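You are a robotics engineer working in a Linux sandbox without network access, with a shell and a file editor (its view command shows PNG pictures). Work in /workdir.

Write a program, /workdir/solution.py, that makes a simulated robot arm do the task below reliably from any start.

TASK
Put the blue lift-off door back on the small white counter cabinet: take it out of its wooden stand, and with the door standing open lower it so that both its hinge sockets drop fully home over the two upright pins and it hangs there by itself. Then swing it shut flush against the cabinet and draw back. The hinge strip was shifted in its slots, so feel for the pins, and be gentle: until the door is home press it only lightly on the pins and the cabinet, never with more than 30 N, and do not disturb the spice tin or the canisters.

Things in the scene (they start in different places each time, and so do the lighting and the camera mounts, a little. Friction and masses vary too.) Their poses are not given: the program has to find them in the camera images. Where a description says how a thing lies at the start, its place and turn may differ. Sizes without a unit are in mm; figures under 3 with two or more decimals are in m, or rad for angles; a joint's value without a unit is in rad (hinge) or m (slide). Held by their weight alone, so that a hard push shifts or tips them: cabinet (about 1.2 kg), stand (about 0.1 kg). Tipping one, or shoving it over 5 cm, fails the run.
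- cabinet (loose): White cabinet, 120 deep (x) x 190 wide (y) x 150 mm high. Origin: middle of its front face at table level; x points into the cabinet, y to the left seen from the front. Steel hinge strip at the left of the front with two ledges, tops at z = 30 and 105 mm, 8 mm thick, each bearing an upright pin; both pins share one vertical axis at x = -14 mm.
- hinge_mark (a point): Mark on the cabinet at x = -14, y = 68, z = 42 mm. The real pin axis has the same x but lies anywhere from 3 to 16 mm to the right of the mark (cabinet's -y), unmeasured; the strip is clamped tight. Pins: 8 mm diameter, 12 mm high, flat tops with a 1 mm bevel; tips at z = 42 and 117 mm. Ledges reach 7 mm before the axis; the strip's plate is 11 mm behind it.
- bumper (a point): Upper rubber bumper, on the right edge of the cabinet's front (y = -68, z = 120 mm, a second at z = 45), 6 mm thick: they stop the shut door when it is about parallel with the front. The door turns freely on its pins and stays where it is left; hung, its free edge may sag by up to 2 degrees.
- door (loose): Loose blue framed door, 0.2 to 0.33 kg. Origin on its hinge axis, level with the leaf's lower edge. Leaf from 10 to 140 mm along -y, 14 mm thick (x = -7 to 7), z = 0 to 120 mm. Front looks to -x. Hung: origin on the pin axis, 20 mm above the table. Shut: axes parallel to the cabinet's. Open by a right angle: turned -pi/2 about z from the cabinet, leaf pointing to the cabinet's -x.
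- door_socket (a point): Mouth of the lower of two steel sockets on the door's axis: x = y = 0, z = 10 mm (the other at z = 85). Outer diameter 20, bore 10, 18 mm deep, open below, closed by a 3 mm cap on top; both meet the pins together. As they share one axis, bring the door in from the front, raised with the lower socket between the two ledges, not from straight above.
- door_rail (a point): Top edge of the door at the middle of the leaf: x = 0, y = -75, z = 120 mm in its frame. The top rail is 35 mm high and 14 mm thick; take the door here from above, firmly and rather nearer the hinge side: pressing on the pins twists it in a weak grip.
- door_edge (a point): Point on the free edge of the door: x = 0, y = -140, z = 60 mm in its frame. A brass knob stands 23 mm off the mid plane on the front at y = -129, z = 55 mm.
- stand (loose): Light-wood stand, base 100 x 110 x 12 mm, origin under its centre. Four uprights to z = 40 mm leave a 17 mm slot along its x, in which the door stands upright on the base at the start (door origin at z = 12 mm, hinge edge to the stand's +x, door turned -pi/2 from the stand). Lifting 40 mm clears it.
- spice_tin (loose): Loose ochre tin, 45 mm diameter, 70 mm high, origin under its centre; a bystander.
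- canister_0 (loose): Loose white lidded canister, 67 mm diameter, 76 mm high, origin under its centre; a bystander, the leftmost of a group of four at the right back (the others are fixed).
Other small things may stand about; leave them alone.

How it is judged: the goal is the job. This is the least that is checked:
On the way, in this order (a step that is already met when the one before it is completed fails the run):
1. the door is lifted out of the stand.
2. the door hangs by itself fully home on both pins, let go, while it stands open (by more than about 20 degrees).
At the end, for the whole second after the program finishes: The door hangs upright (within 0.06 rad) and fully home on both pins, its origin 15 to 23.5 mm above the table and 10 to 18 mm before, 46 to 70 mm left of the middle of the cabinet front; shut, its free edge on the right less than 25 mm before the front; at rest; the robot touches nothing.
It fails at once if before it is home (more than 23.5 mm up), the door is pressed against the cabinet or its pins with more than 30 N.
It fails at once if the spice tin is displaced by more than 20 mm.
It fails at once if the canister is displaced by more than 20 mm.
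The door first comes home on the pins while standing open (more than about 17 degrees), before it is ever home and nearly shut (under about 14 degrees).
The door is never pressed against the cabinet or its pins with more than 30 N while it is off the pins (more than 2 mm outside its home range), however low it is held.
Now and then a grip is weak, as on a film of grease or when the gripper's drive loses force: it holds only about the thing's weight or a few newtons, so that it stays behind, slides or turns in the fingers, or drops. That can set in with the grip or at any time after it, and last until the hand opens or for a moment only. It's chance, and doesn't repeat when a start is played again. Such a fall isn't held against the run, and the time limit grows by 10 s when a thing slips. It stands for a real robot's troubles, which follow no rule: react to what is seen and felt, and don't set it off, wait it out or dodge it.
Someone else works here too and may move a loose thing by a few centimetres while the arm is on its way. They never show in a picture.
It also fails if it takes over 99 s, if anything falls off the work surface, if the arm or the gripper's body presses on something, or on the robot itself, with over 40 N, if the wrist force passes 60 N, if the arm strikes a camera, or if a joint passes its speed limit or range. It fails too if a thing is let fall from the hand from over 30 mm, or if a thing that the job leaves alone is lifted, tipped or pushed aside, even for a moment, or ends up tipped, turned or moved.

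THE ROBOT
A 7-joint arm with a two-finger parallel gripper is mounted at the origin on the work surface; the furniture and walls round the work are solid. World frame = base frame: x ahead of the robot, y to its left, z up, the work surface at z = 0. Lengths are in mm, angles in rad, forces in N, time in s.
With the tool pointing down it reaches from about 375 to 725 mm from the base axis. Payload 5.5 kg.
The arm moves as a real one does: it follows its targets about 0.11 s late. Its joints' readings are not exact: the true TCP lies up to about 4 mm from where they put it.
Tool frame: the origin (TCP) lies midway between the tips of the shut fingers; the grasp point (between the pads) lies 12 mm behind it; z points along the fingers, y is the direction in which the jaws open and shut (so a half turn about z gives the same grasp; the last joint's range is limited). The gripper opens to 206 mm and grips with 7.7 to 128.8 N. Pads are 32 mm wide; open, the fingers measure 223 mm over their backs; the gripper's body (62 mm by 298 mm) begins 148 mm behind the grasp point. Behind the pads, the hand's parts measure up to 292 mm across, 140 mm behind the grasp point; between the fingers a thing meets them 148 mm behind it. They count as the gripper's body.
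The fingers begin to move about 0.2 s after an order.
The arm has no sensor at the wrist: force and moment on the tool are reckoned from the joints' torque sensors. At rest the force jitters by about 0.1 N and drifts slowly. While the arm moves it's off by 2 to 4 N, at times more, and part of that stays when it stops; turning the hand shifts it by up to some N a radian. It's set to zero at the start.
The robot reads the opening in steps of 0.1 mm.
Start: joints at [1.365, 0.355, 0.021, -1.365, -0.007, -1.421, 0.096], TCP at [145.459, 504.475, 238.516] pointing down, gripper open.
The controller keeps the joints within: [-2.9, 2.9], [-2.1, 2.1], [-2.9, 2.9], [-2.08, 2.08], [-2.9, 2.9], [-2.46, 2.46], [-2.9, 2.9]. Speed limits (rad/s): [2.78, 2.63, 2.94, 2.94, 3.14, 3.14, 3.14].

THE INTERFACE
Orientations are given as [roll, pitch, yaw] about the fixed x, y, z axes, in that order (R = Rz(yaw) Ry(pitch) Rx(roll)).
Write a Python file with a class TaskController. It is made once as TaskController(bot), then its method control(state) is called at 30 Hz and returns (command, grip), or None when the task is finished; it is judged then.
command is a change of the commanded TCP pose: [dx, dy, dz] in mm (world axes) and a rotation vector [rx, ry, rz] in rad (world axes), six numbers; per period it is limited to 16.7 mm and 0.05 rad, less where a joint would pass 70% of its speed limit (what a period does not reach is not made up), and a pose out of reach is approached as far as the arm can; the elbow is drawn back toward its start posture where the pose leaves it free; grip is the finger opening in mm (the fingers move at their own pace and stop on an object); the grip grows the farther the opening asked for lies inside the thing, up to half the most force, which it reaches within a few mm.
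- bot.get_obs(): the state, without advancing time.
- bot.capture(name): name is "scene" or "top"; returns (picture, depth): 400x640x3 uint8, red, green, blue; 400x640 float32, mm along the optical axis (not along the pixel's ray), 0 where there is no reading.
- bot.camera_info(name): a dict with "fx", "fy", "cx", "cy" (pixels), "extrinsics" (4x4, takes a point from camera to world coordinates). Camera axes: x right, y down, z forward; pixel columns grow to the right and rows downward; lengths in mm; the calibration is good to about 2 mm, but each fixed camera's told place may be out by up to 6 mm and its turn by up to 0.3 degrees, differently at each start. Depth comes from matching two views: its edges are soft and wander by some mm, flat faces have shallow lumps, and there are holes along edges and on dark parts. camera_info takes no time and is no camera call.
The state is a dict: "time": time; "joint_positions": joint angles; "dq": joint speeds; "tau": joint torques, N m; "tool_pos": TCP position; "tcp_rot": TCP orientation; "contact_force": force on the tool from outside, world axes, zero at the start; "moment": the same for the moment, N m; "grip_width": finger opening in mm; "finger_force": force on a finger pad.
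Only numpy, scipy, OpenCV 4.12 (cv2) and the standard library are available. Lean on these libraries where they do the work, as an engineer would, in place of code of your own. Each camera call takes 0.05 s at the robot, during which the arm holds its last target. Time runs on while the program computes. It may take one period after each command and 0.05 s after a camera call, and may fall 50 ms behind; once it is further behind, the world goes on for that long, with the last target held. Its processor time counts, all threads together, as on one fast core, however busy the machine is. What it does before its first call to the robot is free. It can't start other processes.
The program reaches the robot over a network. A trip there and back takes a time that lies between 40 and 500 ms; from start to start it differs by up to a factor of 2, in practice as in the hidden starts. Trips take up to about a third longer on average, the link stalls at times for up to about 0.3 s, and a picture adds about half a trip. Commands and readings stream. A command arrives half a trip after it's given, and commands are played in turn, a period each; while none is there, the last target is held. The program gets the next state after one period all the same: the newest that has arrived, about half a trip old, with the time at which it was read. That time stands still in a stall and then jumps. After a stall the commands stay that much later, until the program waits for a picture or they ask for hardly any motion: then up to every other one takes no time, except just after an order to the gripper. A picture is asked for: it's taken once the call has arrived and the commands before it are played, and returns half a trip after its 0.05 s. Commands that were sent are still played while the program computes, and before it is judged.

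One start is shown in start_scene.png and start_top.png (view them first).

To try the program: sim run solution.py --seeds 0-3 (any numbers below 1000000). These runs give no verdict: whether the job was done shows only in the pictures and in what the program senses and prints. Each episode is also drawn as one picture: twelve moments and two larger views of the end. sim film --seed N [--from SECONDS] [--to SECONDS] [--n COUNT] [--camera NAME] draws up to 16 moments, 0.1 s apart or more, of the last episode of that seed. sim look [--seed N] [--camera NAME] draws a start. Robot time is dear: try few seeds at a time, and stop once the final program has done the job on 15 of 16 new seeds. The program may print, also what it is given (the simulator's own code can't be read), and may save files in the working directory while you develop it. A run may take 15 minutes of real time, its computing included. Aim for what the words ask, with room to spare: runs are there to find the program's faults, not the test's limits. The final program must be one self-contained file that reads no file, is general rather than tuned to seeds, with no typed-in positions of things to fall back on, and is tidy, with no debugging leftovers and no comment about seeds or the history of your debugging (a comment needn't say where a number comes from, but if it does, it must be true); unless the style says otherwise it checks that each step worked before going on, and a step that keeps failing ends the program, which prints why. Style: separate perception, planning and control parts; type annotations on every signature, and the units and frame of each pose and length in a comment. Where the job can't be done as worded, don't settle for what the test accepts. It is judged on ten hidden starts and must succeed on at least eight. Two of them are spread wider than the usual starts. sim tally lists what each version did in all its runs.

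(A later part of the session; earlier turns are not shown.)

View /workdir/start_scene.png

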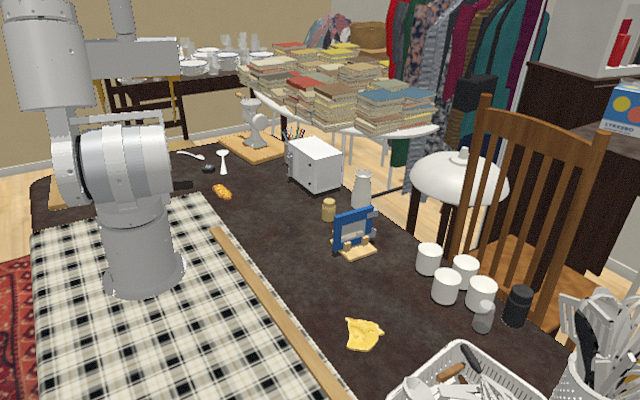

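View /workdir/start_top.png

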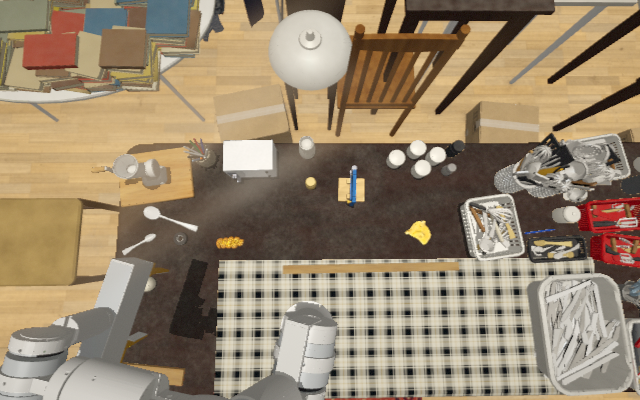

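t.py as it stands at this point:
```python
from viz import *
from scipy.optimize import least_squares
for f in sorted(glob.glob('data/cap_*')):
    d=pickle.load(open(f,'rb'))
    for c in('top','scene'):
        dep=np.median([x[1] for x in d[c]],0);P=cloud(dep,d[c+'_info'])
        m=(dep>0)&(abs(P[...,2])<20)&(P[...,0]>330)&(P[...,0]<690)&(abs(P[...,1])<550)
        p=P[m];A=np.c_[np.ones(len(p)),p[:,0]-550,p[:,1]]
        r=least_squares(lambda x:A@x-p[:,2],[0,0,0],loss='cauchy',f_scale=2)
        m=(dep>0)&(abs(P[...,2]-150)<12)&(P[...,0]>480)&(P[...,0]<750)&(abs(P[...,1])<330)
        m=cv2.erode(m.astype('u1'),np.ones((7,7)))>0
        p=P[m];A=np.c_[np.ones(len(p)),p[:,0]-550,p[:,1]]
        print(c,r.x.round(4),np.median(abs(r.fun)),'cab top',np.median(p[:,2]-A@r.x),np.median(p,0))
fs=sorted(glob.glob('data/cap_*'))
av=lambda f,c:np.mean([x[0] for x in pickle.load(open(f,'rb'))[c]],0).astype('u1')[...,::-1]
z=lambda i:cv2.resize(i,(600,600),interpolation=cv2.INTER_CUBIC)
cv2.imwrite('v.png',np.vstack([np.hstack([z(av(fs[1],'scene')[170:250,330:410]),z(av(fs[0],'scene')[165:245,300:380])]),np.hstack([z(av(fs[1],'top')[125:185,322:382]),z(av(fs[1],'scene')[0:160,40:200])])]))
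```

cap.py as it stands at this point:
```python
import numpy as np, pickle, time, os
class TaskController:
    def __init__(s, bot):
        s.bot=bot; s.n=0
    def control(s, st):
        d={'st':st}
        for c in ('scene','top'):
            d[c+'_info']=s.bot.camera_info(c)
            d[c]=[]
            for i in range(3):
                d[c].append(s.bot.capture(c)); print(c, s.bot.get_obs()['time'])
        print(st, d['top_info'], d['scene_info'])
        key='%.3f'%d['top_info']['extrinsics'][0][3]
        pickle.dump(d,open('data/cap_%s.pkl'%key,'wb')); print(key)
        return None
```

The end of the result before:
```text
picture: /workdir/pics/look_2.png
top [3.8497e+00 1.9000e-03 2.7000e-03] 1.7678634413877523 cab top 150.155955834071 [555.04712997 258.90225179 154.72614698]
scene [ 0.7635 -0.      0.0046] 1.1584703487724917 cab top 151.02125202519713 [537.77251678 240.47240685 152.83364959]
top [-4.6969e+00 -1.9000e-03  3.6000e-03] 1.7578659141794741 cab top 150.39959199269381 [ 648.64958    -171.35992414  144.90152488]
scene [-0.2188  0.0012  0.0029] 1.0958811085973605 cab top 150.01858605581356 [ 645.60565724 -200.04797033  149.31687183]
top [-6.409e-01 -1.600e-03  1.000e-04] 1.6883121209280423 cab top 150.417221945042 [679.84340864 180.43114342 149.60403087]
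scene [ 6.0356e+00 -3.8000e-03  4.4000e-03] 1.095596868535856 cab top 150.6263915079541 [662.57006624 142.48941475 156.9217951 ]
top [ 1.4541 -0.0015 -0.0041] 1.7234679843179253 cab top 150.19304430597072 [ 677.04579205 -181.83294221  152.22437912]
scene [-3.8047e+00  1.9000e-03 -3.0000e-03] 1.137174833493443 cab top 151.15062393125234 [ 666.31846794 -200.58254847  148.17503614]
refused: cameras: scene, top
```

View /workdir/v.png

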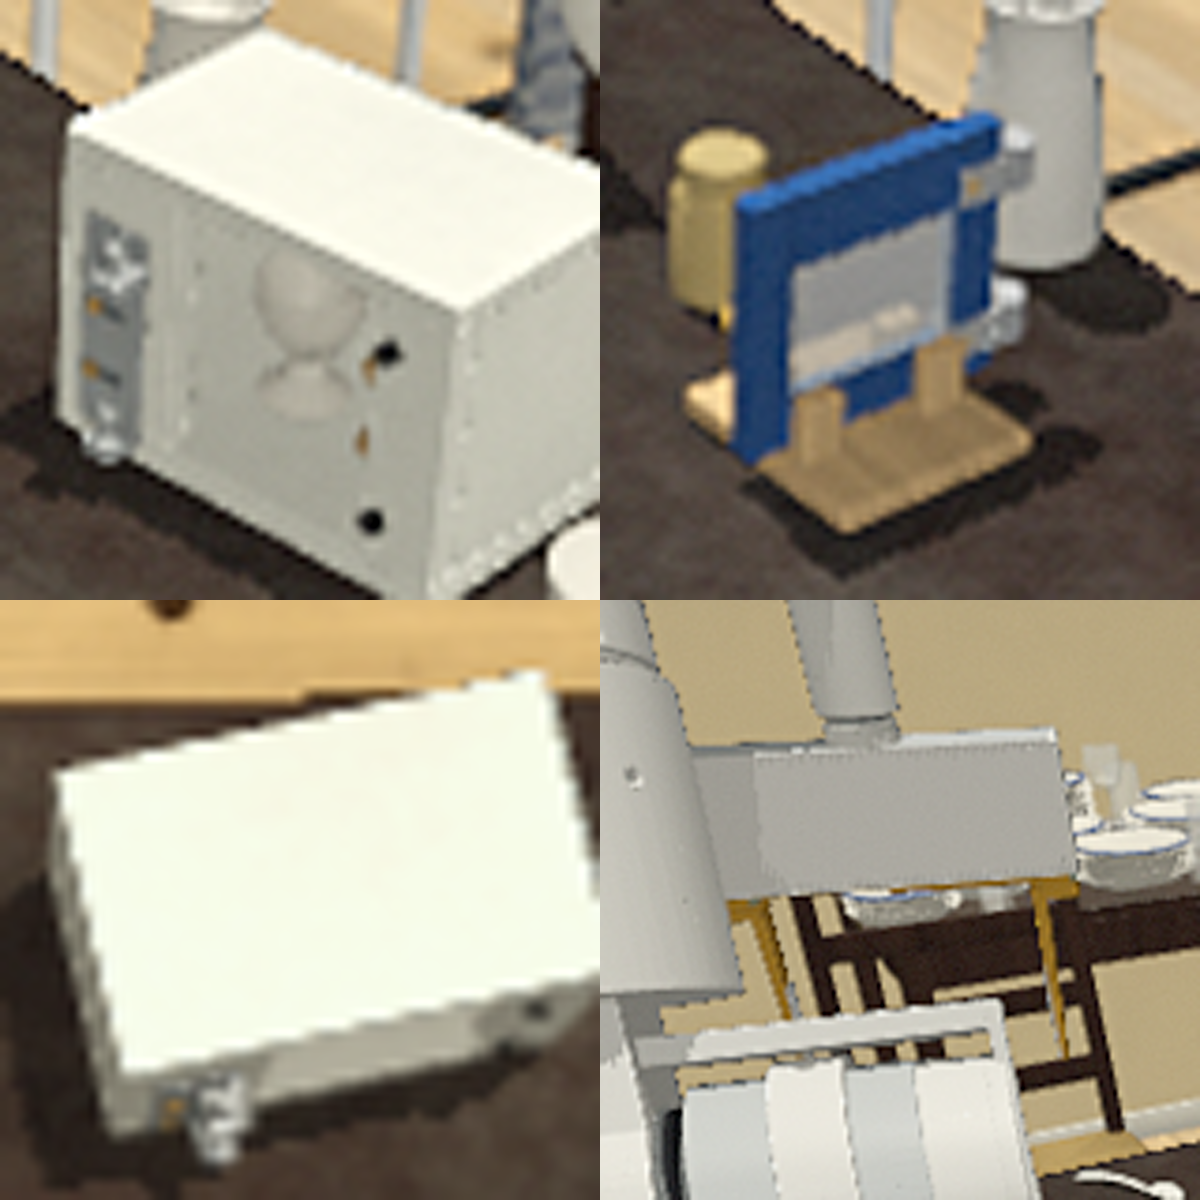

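```bash
cd /workdir; cat > p_head.py <<'E'
"""Hang the lift-off door on the cabinet's hinge pins and swing it shut.

Lengths are in mm, angles in rad, forces in N, moments in N m, times in s. A pose is a 4x4
matrix from the thing's own frame (as the task describes it) to the world, unless its comment
names other frames. The file has three parts: perception, planning and control.
"""
from __future__ import annotations

from collections import deque
from dataclasses import dataclass
from itertools import product
from typing import Any, Callable, Generator, Optional, TypeVar

import cv2
import numpy as np
from scipy import ndimage
from scipy.optimize import least_squares
from scipy.spatial.transform import Rotation

cv2.setNumThreads(1)

Array = np.ndarray
X, Y, Z = np.eye(3)

# Cabinet frame, mm.
CABINET_BOX = np.array([[0.0, -95.0, 0.0], [120.0, 95.0, 150.0]])  # lowest and highest corner
PIN_X = -14.0
PIN_Y_RANGE = (52.0, 65.0)
PIN_RADIUS = 4.0
PIN_HEIGHT = 12.0
PLATE_X = -3.0  # face of the hinge strip
HOME_Z = 20.0  # height of the hung door's origin

# Door frame, mm.
DOOR_BOX = np.array([[-7.0, -140.0, 0.0], [7.0, -10.0, 120.0]])  # the leaf
SOCKET_RADIUS = 10.0
SOCKET_Z = (20.0, 95.0)  # middles of the two sockets
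STAND_Z = 12.0  # height of the door's origin in the stand


class Failure(Exception):
    """A step did not work; the message says why."""


def make_pose(position: Any, yaw: float = 0.0) -> Array:
    """Upright pose at `position` (mm), turned by `yaw` (rad) about z."""
    pose = np.eye(4)
    pose[:3, :3] = Rotation.from_rotvec(yaw * Z).as_matrix()
    pose[:3, 3] = position
    return pose


def transform(pose: Array, points: Any) -> Array:
    """Points (..., 3; mm) taken from the pose's own frame to its parent frame."""
    return np.asarray(points) @ pose[:3, :3].T + pose[:3, 3]


def shifted(pose: Array, offset: Array) -> Array:
    """`pose` moved by `offset` (mm, axes of its parent frame)."""
    return make_pose(offset) @ pose


def yaw_of(pose: Array) -> float:
    """Heading of the pose's y axis (rad), zero when it points along the parent's y."""
    return float(np.arctan2(-pose[0, 1], pose[1, 1]))


def tilt_of(pose: Array) -> float:
    """Angle (rad) between the pose's z axis and its parent's."""
    return float(np.arccos(np.clip(pose[2, 2], -1.0, 1.0)))


def wrap(angle: float) -> float:
    """The same angle (rad) within +-pi."""
    return float((angle + np.pi) % (2 * np.pi) - np.pi)


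E
cat > p_perc.py <<'E'
# ======================================================================================
# Perception
# ======================================================================================

WORK_AREA = np.array([[280.0, -560.0], [820.0, 560.0]])  # world xy, mm: what the arm can serve
UPRIGHT_DOFS = (0, 1, 5)  # of (x, y, z, rx, ry, rz) in the thing's frame
ALL_DOFS = (0, 1, 2, 3, 4, 5)


class View:
    """One colour and depth picture, with the pose of its camera."""

    def __init__(self, image: Array, depth: Array, info: dict[str, Any], pose: Array) -> None:
        self.image = image.astype(np.float32)
        self.depth = depth  # mm along the optical axis, 0 where unknown
        self.focal = np.array([info["fx"], info["fy"]])  # pixels
        self.centre = np.array([info["cx"], info["cy"]])  # pixels
        self.pose = pose  # camera to world
        red, green, blue = cv2.split(self.image)
        self.blueness = blue - red
        self.whiteness = np.minimum(np.minimum(red, green), blue)
        self.is_blue = (self.blueness > 0.4 * blue + 8) & (blue > green + 8)
        self.is_white = self.whiteness > np.maximum(0.75 * np.maximum(red, blue), 90)
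        rows, columns = np.indices(depth.shape, dtype=np.float32)
        local = cv2.merge([(columns - info["cx"]) / info["fx"] * depth,
                           (rows - info["cy"]) / info["fy"] * depth, depth])
        self.cloud = cv2.transform(local, pose[:3])  # world, mm, one point per pixel
        self.in_area = (depth > 0) & (cv2.inRange(self.cloud, (*WORK_AREA[0], -25.0),
                                                  (*WORK_AREA[1], 400.0)) > 0)

    def project(self, points: Array) -> tuple[Array, Array]:
        """Pixels (column, row) and depths (mm) of world points (n, 3; mm)."""
        local = (points - self.pose[:3, 3]) @ self.pose[:3, :3]
        return local[:, :2] / local[:, 2:] * self.focal + self.centre, local[:, 2]

    def at(self, layer: Array, pixels: Array) -> Array:
        """Values of a per-pixel `layer` at the pixels (column, row) nearest to `pixels`."""
        index = np.clip(np.rint(pixels).astype(int), 0, np.array(self.depth.shape[::-1]) - 1)
        return layer[index[:, 1], index[:, 0]]


def levelled(view: View) -> Array:
    """The view's camera pose, corrected so that the work surface it sees is the plane z = 0."""
    points = view.cloud[view.in_area & (np.abs(view.cloud[..., 2]) < 20)][::5].astype(float)
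    eye = view.pose[:3, 3]
    design = np.c_[points[:, :2] - eye[:2], np.ones(len(points))]
    slope_x, slope_y, height = least_squares(
        lambda plane: design @ plane - points[:, 2], [0.0, 0.0, np.median(points[:, 2])],
        jac=lambda plane: design.copy(), loss="cauchy", f_scale=2.0, x_scale="jac").x
    pose = shifted(view.pose, -height * Z)
    pose[:3, :3] = Rotation.from_rotvec([-slope_y, slope_x, 0.0]).as_matrix() @ pose[:3, :3]
    return pose


@dataclass
class Model:
    """A box-shaped thing as the cameras see it; lengths in mm in its own frame."""
    box: Array  # lowest and highest corner
    layer: str  # the View layer in which it stands out from its surroundings
    top_outline: bool  # whether its top face also stands out from its sides
    patches: list[tuple[Array, Array]]  # flat areas: (sample points, outward normal)

    def corners(self) -> Array:
        return np.array(list(product(*self.box.T)))


def grid(*axes: Any) -> Array:
    """All combinations of the given x, y and z values (mm), as points (n, 3)."""
    return np.array(list(product(*map(np.atleast_1d, axes))), dtype=float)


CABINET = Model(CABINET_BOX, "whiteness", True, [
    (grid(np.arange(20, 101, 8), np.arange(-76, 77, 8), 150), Z),
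    (grid(np.arange(20, 101, 8), -95, np.arange(25, 131, 8)), -Y),
    (grid(np.arange(20, 101, 8), 95, np.arange(25, 131, 8)), Y)])
DOOR = Model(DOOR_BOX, "blueness", False, [
    (grid(7 * side, np.arange(-128, -35, 3), np.arange(95, 109, 3)), side * X)
    for side in (-1, 1)])


@dataclass
class Fit:
    pose: Array  # thing to world
    support: float  # share of the outline, in the best view, that was found where expected


def find_edges(view: View, model: Model, pose: Array, reach: float) -> tuple[Array, Array, Array, int]:
    """Match the model's outline with colour edges up to `reach` pixels away.

    Returns the matched outline points (model frame, mm), the outward normals there (image), the
    edge positions along those normals (pixels) and how many points were tried.
    """
    corners = model.corners()
    pixels, _ = view.project(transform(pose, corners))
    outlines = [np.arange(8)] + [np.flatnonzero(corners[:, 2] == model.box[1, 2])] * model.top_outline
    sides = set()
    for outline in outlines:
        ring = outline[cv2.convexHull(pixels[outline].astype(np.float32), returnPoints=False)[:, 0]]
        sides |= set(zip(ring, np.roll(ring, -1)))
    points, normals = [], []
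    for start, end in sorted(sides):
        along = pixels[end] - pixels[start]
        length = np.linalg.norm(along)
        margin = min(2.5, length / 2)
        for share in np.arange(margin, length - margin + 1e-6) / max(length, 1e-6):
            points.append(corners[start] + share * (corners[end] - corners[start]))
            normals.append(np.array([along[1], -along[0]]) / max(length, 1e-6))
    points, normals = np.array(points), np.array(normals)
    pixels, depths = view.project(transform(pose, points))
    steps = np.arange(-reach - 0.5, reach + 0.51, 0.25)
    lines = pixels[:, None] + steps[:, None] * normals[:, None]
    profile = ndimage.map_coordinates(getattr(view, model.layer), [lines[..., 1], lines[..., 0]],
                                      order=1, mode="nearest")
    fall, steps = profile[:, :-4] - profile[:, 4:], steps[2:-2]
    peak = fall.argmax(axis=1)
    weight = np.clip(fall - 0.5 * fall.max(axis=1, keepdims=True), 1e-9, None)
    weight *= np.abs(steps - steps[peak, None]) <= 1.0
    offset = weight @ steps / weight.sum(axis=1)
    seen_depth = view.at(view.depth, pixels)
    hidden = (seen_depth > 0) & (seen_depth < depths - 35)
    good = (fall.max(axis=1) > 12) & (peak > 0) & (peak < len(steps) - 1) & ~hidden
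    return points[good], normals[good], ((pixels * normals).sum(axis=1) + offset)[good], len(points)


def find_faces(view: View, model: Model, pose: Array) -> tuple[Array, Array, Array]:
    """Depth points (world, mm) on the model's flat areas, with those areas' normals and
    offsets (model frame, mm)."""
    seen, normals, offsets = [np.empty((0, 3))], [np.empty((0, 3))], [np.empty(0)]
    for samples, normal in model.patches:
        expected = transform(pose, samples)
        sight = view.pose[:3, 3] - expected.mean(axis=0)
        if sight @ pose[:3, :3] @ normal > 0.4 * np.linalg.norm(sight):
            points = view.at(view.cloud, view.project(expected)[0])
            points = points[np.linalg.norm(points - expected, axis=1) < 22]
            seen.append(points)
            normals.append(np.tile(normal, (len(points), 1)))
            offsets.append(np.full(len(points), samples[0] @ normal))
    return np.vstack(seen), np.vstack(normals), np.concatenate(offsets)


def refine(views: list[View], model: Model, pose: Array, dofs: tuple[int, ...]) -> Fit:
    """Improve a rough pose by fitting the model to colour edges and depth."""
    middle = make_pose(model.box.mean(axis=0))
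    edge_sigma, depth_sigma = 0.4, 4.0  # pixels, mm

    def moved(start: Array, values: Array) -> Array:
        change = np.zeros(6)
        change[list(dofs)] = values
        step = make_pose(change[:3])
        step[:3, :3] = Rotation.from_rotvec(change[3:] / 100).as_matrix()
        return start @ middle @ step @ np.linalg.inv(middle)

    def edge_errors(view: View, match: tuple[Array, Array, Array, int], trial: Array) -> Array:
        points, normals, found, _ = match
        return (view.project(transform(trial, points))[0] * normals).sum(axis=1) - found

    def residuals(values: Array) -> Array:
        trial = moved(pose, values)
        inverse = np.linalg.inv(trial)
        return np.concatenate(
            [edge_errors(view, match, trial) / edge_sigma for view, match in zip(views, edges)]
            + [((transform(inverse, points) * normals).sum(axis=1) - offsets) / depth_sigma
               for points, normals, offsets in faces] + [0.05 * values])

    for reach in (4.0, 3.0, 2.0, 1.5):  # pixels
        edges = [find_edges(view, model, pose, reach) for view in views]
        faces = [find_faces(view, model, pose) for view in views]
        pose = moved(pose, least_squares(residuals, np.zeros(len(dofs)), loss="cauchy",
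                                         f_scale=reach / 1.5, xtol=1e-2, ftol=1e-3, max_nfev=8).x)
    return Fit(pose, max(np.sum(np.abs(edge_errors(view, match, pose)) < 0.8) / match[3]
                         for view, match in zip(views, edges)))


def clusters(points: Array, cell: float, trim: int = 1) -> list[Array]:
    """Group world points (mm) that adjoin in plan view, largest group first.

    `cell` is the raster size (mm); parts thinner than `trim` cells are dropped.
    """
    index = ((points[:, :2] - WORK_AREA[0]) / cell).astype(int)
    raster = np.zeros(((WORK_AREA[1] - WORK_AREA[0]) / cell).astype(int) + 1, np.uint8)
    raster[tuple(index.T)] = 1
    raster = cv2.morphologyEx(raster, cv2.MORPH_CLOSE, np.ones((3, 3)))
    raster = cv2.morphologyEx(raster, cv2.MORPH_OPEN, np.ones((trim, trim)))
    count, labels = cv2.connectedComponents(raster)
    label = labels[tuple(index.T)]
    return sorted((points[label == k] for k in range(1, count)), key=len, reverse=True)


def footprint(points: Array) -> tuple[Array, Array, float, float]:
    """Centre (world xy), unit long axis, length and width (mm) of the points' plan view."""
    centre, (length, width), degrees = cv2.minAreaRect(points[:, :2].astype(np.float32))
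    angle = np.radians(degrees) + (np.pi / 2 if width > length else 0.0)
    return (np.array(centre), np.array([np.cos(angle), np.sin(angle)]),
            max(length, width), min(length, width))


def find_cabinet(views: list[View]) -> Optional[Fit]:
    """Find the cabinet by its white top; its front is the long side that faces the robot."""
    points = np.vstack([view.cloud[view.in_area & view.is_white
                                   & (np.abs(view.cloud[..., 2] - CABINET_BOX[1, 2]) < 8)]
                        for view in views])
    for group in clusters(points, 5.0, trim=5):
        if len(group) < 200:
            break
        centre, axis, length, width = footprint(group)
        if abs(length - 190) < 35 and abs(width - 120) < 35:
            inward = np.array([axis[1], -axis[0]])
            inward *= np.sign(inward @ centre)
            rough = make_pose([*(centre - CABINET_BOX[1, 0] / 2 * inward), 0.0],
                              np.arctan2(inward[1], inward[0]))
            fit = refine(views, CABINET, rough, UPRIGHT_DOFS)
            if fit.support > 0.4:
                return fit
    return None


def socket_evidence(views: list[View], door: Array) -> int:
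    """How many pixels show something that is not blue where this door pose puts the sockets."""
    count = 0
    for view in views:
        local = transform(np.linalg.inv(door), view.cloud[view.in_area & ~view.is_blue])
        count += int(np.sum((np.abs(local[:, 0]) < 12) & (np.abs(local[:, 1] - 4) < 8)
                            & (np.abs(local[:, 2] - SOCKET_Z[1]) < 15)))
    return count


def find_standing_door(views: list[View], heading: Optional[float] = None) -> Optional[Fit]:
    """Find the upright door by its blue top rail; `heading` (rad) is its rough yaw, if known."""
    points = np.vstack([view.cloud[view.in_area & view.is_blue & (view.cloud[..., 2] > 85)
                                   & (view.cloud[..., 2] < 165)] for view in views])
    for group in clusters(points, 5.0):
        if len(group) < 40:
            break
        mean, axes = cv2.PCACompute(group[:, :2].astype(float), None)
        low, high = np.percentile((group[:, :2] - mean) @ axes[0], [2, 98])
        if not 90 < high - low < 165:
            continue
        centre = mean[0] + (low + high) / 2 * axes[0]
        height = np.percentile(group[:, 2], 95) - DOOR_BOX[1, 2]
        middle = make_pose([0.0, DOOR_BOX[:, 1].mean(), 0.0])
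        rough = make_pose([*centre, height], np.arctan2(-axes[0, 0], axes[0, 1]))
        fit = refine(views, DOOR, rough @ np.linalg.inv(middle), (0, 1, 2, 5))
        both = [fit.pose, fit.pose @ middle @ make_pose([0, 0, 0], np.pi) @ np.linalg.inv(middle)]
        if fit.support > 0.35:
            if heading is None:
                return Fit(max(both, key=lambda pose: socket_evidence(views, pose)), fit.support)
            return Fit(min(both, key=lambda pose: abs(wrap(yaw_of(pose) - heading))), fit.support)
    return None


E
cat > t.py <<'E'
exec(open('p_head.py').read().replace('from __future__ import annotations','')+open('p_perc.py').read())
import glob,pickle,time
np.set_printoptions(precision=2,suppress=True)
def show(f): return None if f is None else (f.pose[:3,3].round(1),round(yaw_of(f.pose),3),round(f.support,2))
for f in sorted(glob.glob('data/cap_*')):
    d=pickle.load(open(f,'rb')); print(f)
    for k in range(2):
        vs=[]
        for c in('top','scene'):
            t=time.time();i=d[c+'_info'];v=View(*d[c][k],i,i['extrinsics']);t1=time.time();v=View(*d[c][k],i,levelled(v));vs.append(v);t2=time.time()
            a=find_cabinet([v]);t3=time.time();b=find_standing_door([v]);t4=time.time()
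            print(c[:3],show(a),show(b),b and (b.pose[:3,3]-a.pose[:3,3]),b and socket_evidence([v],b.pose),b and socket_evidence([v],b.pose@make_pose([0,-150,0],np.pi)),np.diff([t,t1,t2,t3,t4]))
E
python3 t.py
```

```text
data/cap_329.805.pkl
top (array([497.3, 288.1,  -0. ]), -0.179, np.float64(0.93)) (array([653.2, -95.5, -31.1]), -1.512, np.float64(0.64)) [ 155.87 -383.62  -31.13] 1 0 [0.03 0.03 0.04 0.03]
sce (array([491.4, 292.4,   0. ]), -0.183, np.float64(0.67)) (array([640.6, -86.2,  12.7]), -1.476, np.float64(0.8)) [ 149.17 -378.68   12.75] 10 0 [0.01 0.03 0.03 0.03]
top (array([498. , 287.5,   0. ]), -0.179, np.float64(0.93)) (array([649.8, -95.8, -14.1]), -1.519, np.float64(0.67)) [ 151.86 -383.33  -14.13] 4 0 [0.01 0.02 0.03 0.03]
sce (array([490.9, 292. ,   0. ]), -0.183, np.float64(0.67)) (array([639.6, -86.9,  13.1]), -1.475, np.float64(0.8)) [ 148.71 -378.96   13.11] 13 0 [0.01 0.02 0.04 0.04]
data/cap_343.534.pkl
top (array([ 594.5, -192.9,    0. ]), 0.197, np.float64(0.93)) (array([617.4, 396. , -57.5]), -1.088, np.float64(0.43)) [ 22.89 588.93 -57.45] 1 0 [0.01 0.02 0.03 0.03]
sce (array([ 597.7, -196. ,    0. ]), 0.196, np.float64(0.71)) (array([612. , 373. ,  11.8]), -1.071, np.float64(0.83)) [ 14.36 569.01  11.83] 5 0 [0.01 0.02 0.04 0.03]
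top (array([ 595.8, -193. ,    0. ]), 0.197, np.float64(0.94)) None None None None [0.01 0.02 0.03 0.03]
sce (array([ 597.2, -195.6,   -0. ]), 0.194, np.float64(0.72)) (array([611.2, 373. ,  11.9]), -1.068, np.float64(0.81)) [ 14.   568.65  11.9 ] 2 0 [0.01 0.02 0.04 0.03]
data/cap_343.757.pkl
top (array([624.4, 192.5,   0. ]), -0.215, np.float64(0.95)) (array([ 574.8, -115. ,  -12.8]), -1.281, np.float64(0.59)) [ -49.56 -307.56  -12.82] 3 0 [0.01 0.02 0.03 0.03]
sce (array([618.1, 186.6,  -0. ]), -0.245, np.float64(0.65)) (array([ 568.5, -116.7,   12.4]), -1.252, np.float64(0.79)) [ -49.62 -303.35   12.37] 8 0 [0.01 0.02 0.03 0.03]
top (array([624.9, 192.3,   0. ]), -0.215, np.float64(0.94)) (array([ 575.4, -115.1,  -13.8]), -1.279, np.float64(0.58)) [ -49.49 -307.45  -13.79] 1 0 [0.01 0.02 0.03 0.03]
sce (array([617.3, 186.3,  -0. ]), -0.24, np.float64(0.69)) (array([ 567.1, -117.1,   12.7]), -1.249, np.float64(0.77)) [ -50.13 -303.38   12.72] 8 0 [0.01 0.02 0.03 0.03]
data/cap_345.056.pkl
top (array([ 622.8, -183.2,    0. ]), 0.039, np.float64(0.86)) None None None None [0.01 0.02 0.03 0.03]
sce (array([ 617. , -180.3,    0. ]), 0.038, np.float64(0.62)) (array([692.5, 103.7,  13.3]), -2.104, np.float64(0.73)) [ 75.55 283.99  13.29] 11 0 [0.01 0.01 0.03 0.04]
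top (array([ 622.2, -183.2,    0. ]), 0.039, np.float64(0.83)) None None None None [0.01 0.02 0.03 0.03]
sce (array([ 617. , -180.5,    0. ]), 0.039, np.float64(0.61)) (array([693.1, 104.3,  12.4]), -2.119, np.float64(0.74)) [ 76.13 284.82  12.35] 9 0 [0.01 0.02 0.04 0.03]
```

```bash
cd /workdir; cat > lib.py <<'E'
exec(open('p_head.py').read().replace('from __future__ import annotations','')+open('p_perc.py').read())
import glob,pickle,time
np.set_printoptions(precision=2,suppress=True,linewidth=200)
def show(f): return None if f is None else (f.pose[:3,3].round(1),round(yaw_of(f.pose),3),round(float(f.support),2))
def overlay(v,model,pose,R=40,S=5):
    c=model.corners();p,_=v.project(transform(pose,c));u,w=p.mean(0).astype(int)
    im=cv2.copyMakeBorder(v.image.astype('u1')[...,::-1],R,R,R,R,0)[w:w+2*R,u:u+2*R]
    im=cv2.resize(im,None,fx=S,fy=S,interpolation=cv2.INTER_CUBIC)
    q=((p-[u-R,w-R]+.5)*S-.5)
    for i in range(8):
        for b in(1,2,4):
            if not i&b: cv2.line(im,tuple((q[i]*16).astype(int)),tuple((q[i|b]*16).astype(int)),(0,0,255),1,cv2.LINE_AA,4)
    return im
E
cat > t.py <<'E'
from lib import *
rows=[]
for f in sorted(glob.glob('data/cap_*')):
    d=pickle.load(open(f,'rb')); k=0
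    vs=[];cs=[]
    for c in('top','scene'):
        i=d[c+'_info'];v=View(*d[c][k],i,i['extrinsics']);v=View(*d[c][k],i,levelled(v));vs.append(v);cs.append(find_cabinet([v]).pose)
    i=d['scene_info'];vs[1]=View(*d['scene'][k],i,shifted(vs[1].pose,(cs[0]-cs[1])[:3,3]))
    a=find_cabinet(vs);b=find_standing_door(vs);print(show(a),show(b),socket_evidence(vs,b.pose),[show(refine([v],DOOR,b.pose,UPRIGHT_DOFS)) for v in vs])
    rows.append(np.hstack([overlay(v,m,p.pose) for m,p in((CABINET,a),(DOOR,b)) for v in vs]))
cv2.imwrite('v.png',np.vstack(rows))
E
python3 t.py
```

View /workdir/v.png

```text
(array([497.3, 288.2,   0. ]), -0.181, 0.93) (array([646.4, -92. ,  13. ]), -1.488, 0.85) 20 [(array([643.9, -94.8,  13. ]), -1.523, 0.9), (array([646.3, -90.8,  13. ]), -1.476, 0.79)]
(array([ 594.5, -192.9,    0. ]), 0.196, 0.93) (array([609.6, 377.3,  11.4]), -1.076, 0.91) 13 [(array([609.5, 377. ,  11.4]), -1.087, 0.96), (array([609. , 376.3,  11.4]), -1.072, 0.83)]
(array([624.6, 192.4,   0. ]), -0.221, 0.95) (array([ 575.1, -110.7,   12. ]), -1.257, 0.89) 14 [(array([ 571.2, -113.3,   12. ]), -1.28, 0.9), (array([ 574.9, -110.6,   12. ]), -1.253, 0.79)]
(array([ 622.8, -183.2,   -0. ]), 0.038, 0.86) (array([700. , 103.3,  13. ]), -2.082, 0.8) 20 [(array([700.3, 104.2,  13. ]), -2.077, 0.83), (array([699.7, 102.9,  13. ]), -2.081, 0.72)]
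```

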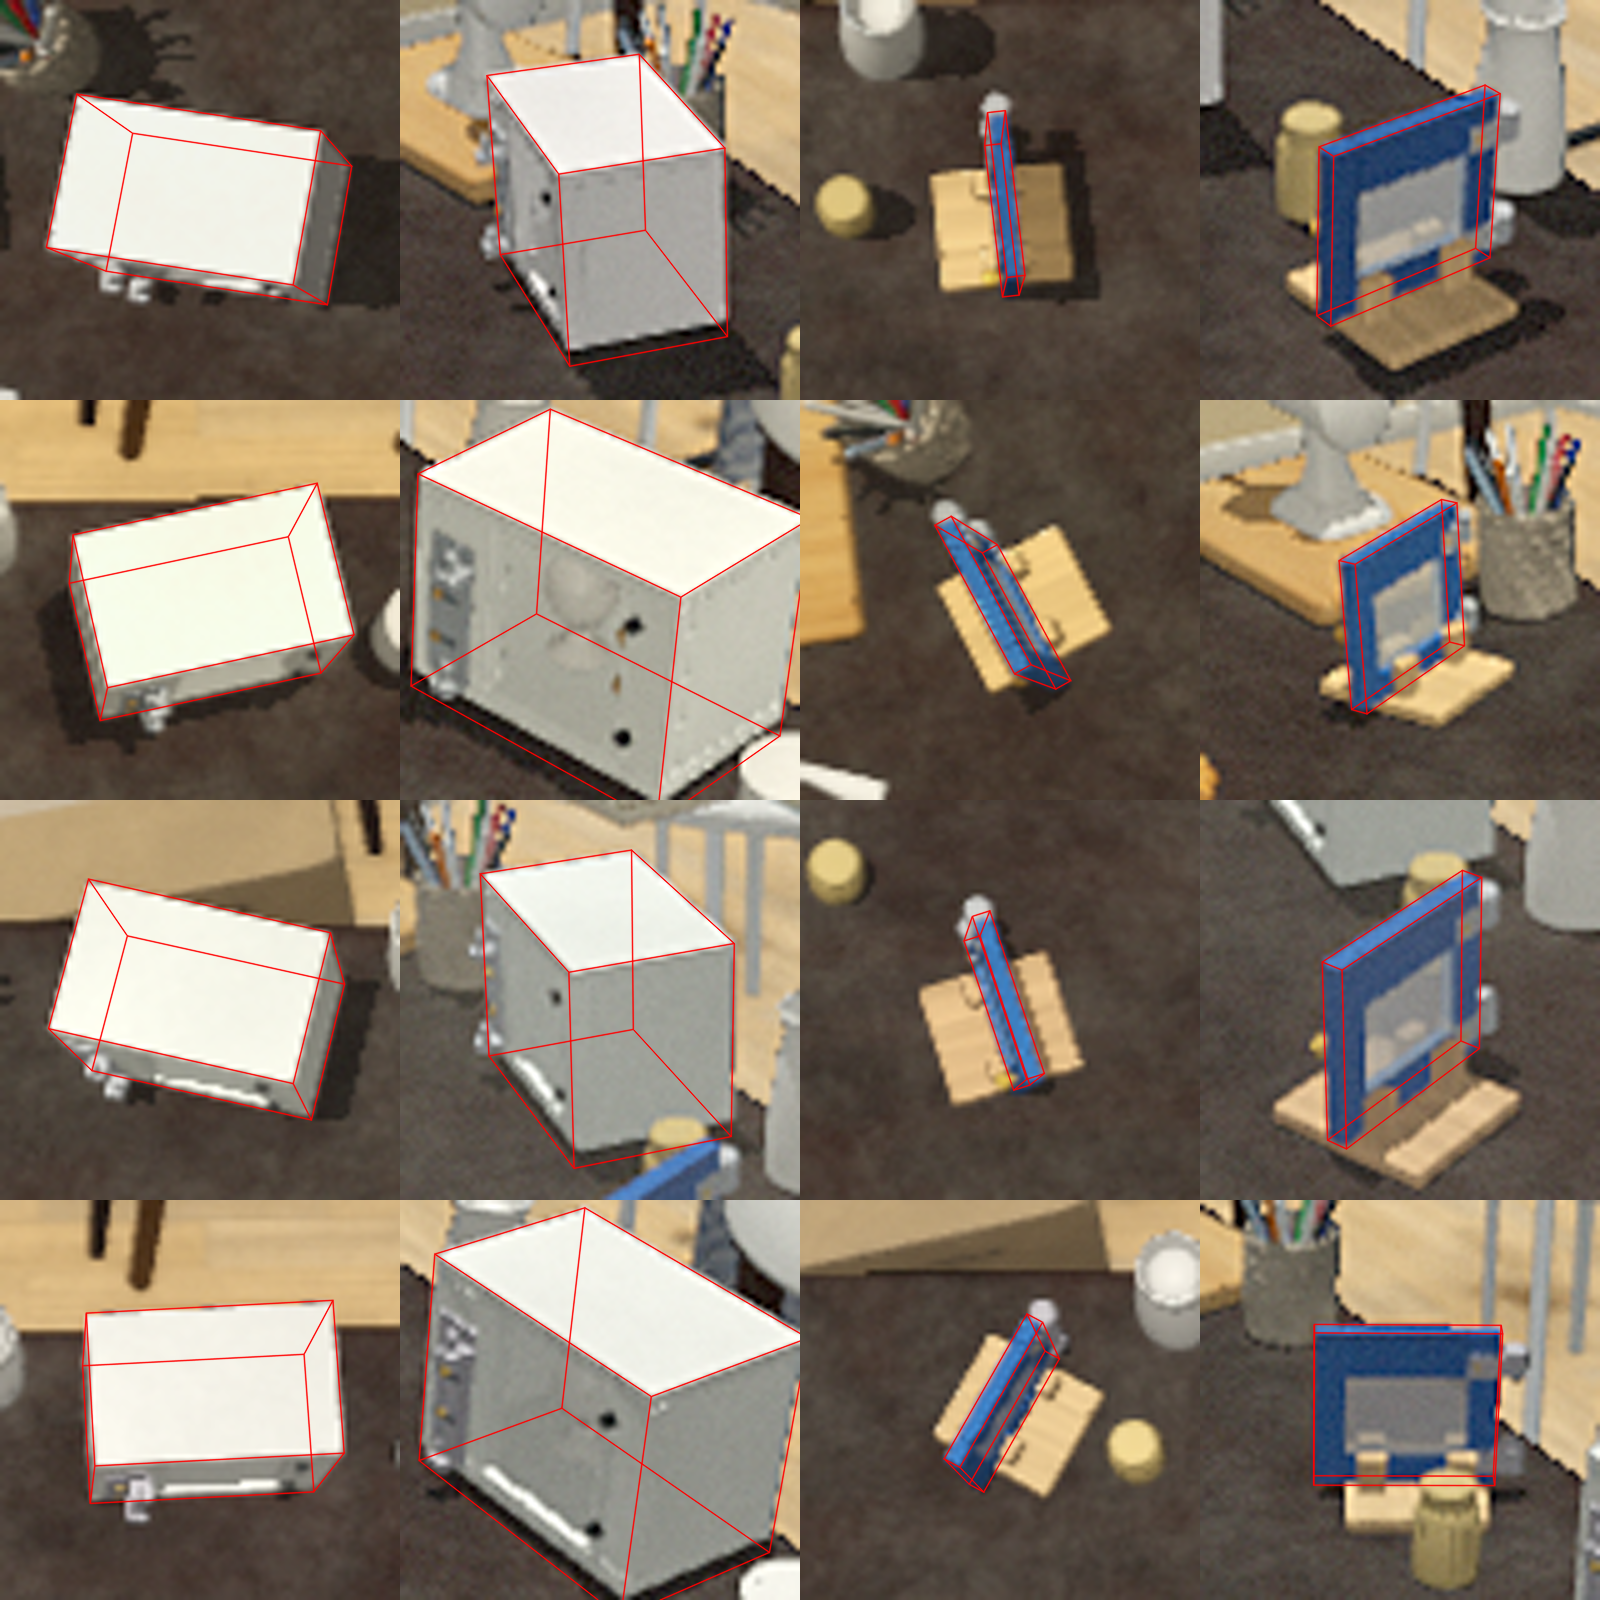

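```bash
cd /workdir; sed -i 's/^CABINET_BOX = .*/CABINET_BOX = np.array([[0.0, -95.0, 10.0], [120.0, 95.0, 150.0]])  # the body, without its feet/' p_head.py
sed -i 's/edge_sigma, depth_sigma = 0.4, 4.0/edge_sigma, depth_sigma = 0.4, 10.0/' p_perc.py; python3 t.py
cat > p_exp.py <<'E'
import pickle
DOWN=np.diag([1.,-1,-1,1])
class TaskController:
    def __init__(s,bot):
        s.bot=bot;s.g=s.run();s.log=[];s.grip=60;s.tag='';s.pics=[];s.cams={}
    def control(s,st):
        s.st=st;s.pose=make_pose(st['tool_pos']);s.pose[:3,:3]=Rotation.from_euler('xyz',st['tcp_rot']).as_matrix()
        if not s.log: s.T=s.pose.copy()
        s.log.append((s.tag,s.T.copy(),st))
        try: T=next(s.g)
        except StopIteration:
            pickle.dump((s.log,s.pics),open('data/exp.pkl','wb'));return None
        d=np.r_[T[:3,3]-s.T[:3,3],Rotation.from_matrix(T[:3,:3]@s.T[:3,:3].T).as_rotvec()];s.T=T
        return d,s.grip
    def move(s,G,v=300):
        A=s.T.copy();r=Rotation.from_matrix(G[:3,:3]@A[:3,:3].T).as_rotvec();d=G[:3,3]-A[:3,3]
        n=int(30*max(1.9*np.linalg.norm(d)/v,1.9*np.linalg.norm(r)/1.0,0.5))
        for i in range(1,n+1):
            u=i/n;u=u**3*(10-15*u+6*u*u);T=shifted(A,u*d);T[:3,:3]=Rotation.from_rotvec(u*r).as_matrix()@A[:3,:3];yield T
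    def wait(s,t):
        for i in range(int(t*30)): yield s.T
    def line(s,d,v,lim=None):
        n=int(np.linalg.norm(d)/v*30);f0=None
        for i in range(n):
            if i==20: f0=s.st['contact_force']
            if lim and f0 is not None and -(s.st['contact_force']-f0)@d/np.linalg.norm(d)>lim: break
            yield shifted(s.T,d/n)
    def look(s):
        vs=[]
        for c in('top','scene'):
            i=s.bot.camera_info(c);im=s.bot.capture(c)
            if c not in s.cams: s.cams[c]=levelled(View(*im,i,i['extrinsics']))
            vs.append(View(*im,i,s.cams[c]));s.pics.append((c,im,i,s.cams[c],s.pose))
        return vs
    def run(s):
        vs=s.look();a,b=[find_cabinet([v]).pose for v in vs];d=(a-b)[:3,3]
        s.cams['top']=shifted(s.cams['top'],-.4*d);s.cams['scene']=shifted(s.cams['scene'],.6*d)
        vs=s.look();cab=find_cabinet(vs).pose;door=find_standing_door(vs).pose;door[2,3]=12
        G=make_pose([0,-58,90],np.pi/2)@DOWN
        s.tag='go';yield from s.move(shifted(door@G,110*Z));yield from s.wait(.6);s.look()
        s.tag='down';yield from s.move(door@G,200);yield from s.wait(.7)
        s.tag='close';s.grip=0;yield from s.wait(1.5);s.look()
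        s.tag='lift';yield from s.move(shifted(door@G,100*Z),200);yield from s.wait(.7)
        H=lambda x,y,z:cab@make_pose([x,y,z],-np.pi/2)@G
        s.tag='carry';yield from s.move(H(-50,58,112));yield from s.move(H(-50,58,48),200);yield from s.wait(.7)
        vs=s.look();f=refine(vs[1:],DOOR,s.pose@np.linalg.inv(G),ALL_DOFS);c2=find_cabinet(vs[1:]).pose
        print(f.support,(G@np.linalg.inv(s.pose)@f.pose).round(3),(np.linalg.inv(cab)@c2).round(3))
        off=(s.pose@np.linalg.inv(G)-f.pose)[:3,3];off[2]=0;cab=shifted(c2,off)
        R=cab[:3,:3]
        for nm,ax in(('x',X),('y',Y),('z',Z)):
            for v in(4,12):
                for sg in(1,-1):
                    s.tag=f'free{nm}{v*sg}';yield from s.line(R@ax*sg*10,v);yield from s.wait(.7)
        s.tag='pre';yield from s.move(H(-26,58,48));yield from s.wait(.7);s.look()
        s.tag='plate';yield from s.line(R@X*20,4,2.5);yield from s.wait(1)
        s.tag='back';yield from s.line(-R@X*2.5,4);yield from s.wait(.5)
        s.tag='peck';yield from s.line(-Z*30,6,6);yield from s.wait(1);s.look()
        s.tag='up';yield from s.line(Z*5,6);yield from s.wait(.5)
        s.pics.append(cab)
E
cat p_head.py p_perc.py p_exp.py > exp.py; sim run exp.py --seeds 1
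```

```text
(array([497.1, 288. ,  -0. ]), -0.18, 0.94) (array([645.9, -91.9,  12.4]), -1.479, 0.8) 21 [(array([644.1, -94.9,  12.4]), -1.522, 0.9), (array([645.8, -91.2,  12.4]), -1.47, 0.8)]
(array([ 594.3, -192.7,    0. ]), 0.199, 0.95) (array([609.3, 377.9,  10.6]), -1.075, 0.96) 14 [(array([609.6, 377.2,  10.6]), -1.088, 0.96), (array([608.6, 377.3,  10.6]), -1.07, 0.82)]
(array([624.3, 192.3,   0. ]), -0.219, 0.95) (array([ 574.1, -110.8,   11.7]), -1.257, 0.89) 18 [(array([ 571.2, -113.3,   11.7]), -1.279, 0.92), (array([ 574.1, -110.3,   11.7]), -1.251, 0.79)]
(array([ 622.7, -183.3,   -0. ]), 0.044, 0.89) (array([699.5, 103.9,  12.5]), -2.083, 0.83) 22 [(array([700.4, 104.2,  12.5]), -2.077, 0.83), (array([699.1, 103.2,  12.5]), -2.088, 0.73)]
seed 1: ran (56.55 s)
  peaks (forces smoothed over 0.04 s; joint_speed as a share of its limit): {'wrist_N': 8.9, 'joint_speed': 0.18}
  printed:
    0.8421052631578947 [[ 1.000e+00 -2.700e-02 -3.000e-03  9.870e-01]
     [ 2.700e-02  1.000e+00  1.600e-02 -5.761e+00]
     [ 2.000e-03 -1.600e-02  1.000e+00  6.350e-01]
     [ 0.000e+00  0.000e+00  0.000e+00  1.000e+00]] [[ 1.    -0.002  0.    -0.083]
     [ 0.002  1.     0.     0.074]
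     [ 0.     0.     1.     0.   ]
     [ 0.     0.     0.     1.   ]]
seed 1 drawn, picture: /workdir/pics/film_5_1.png
1 run
```

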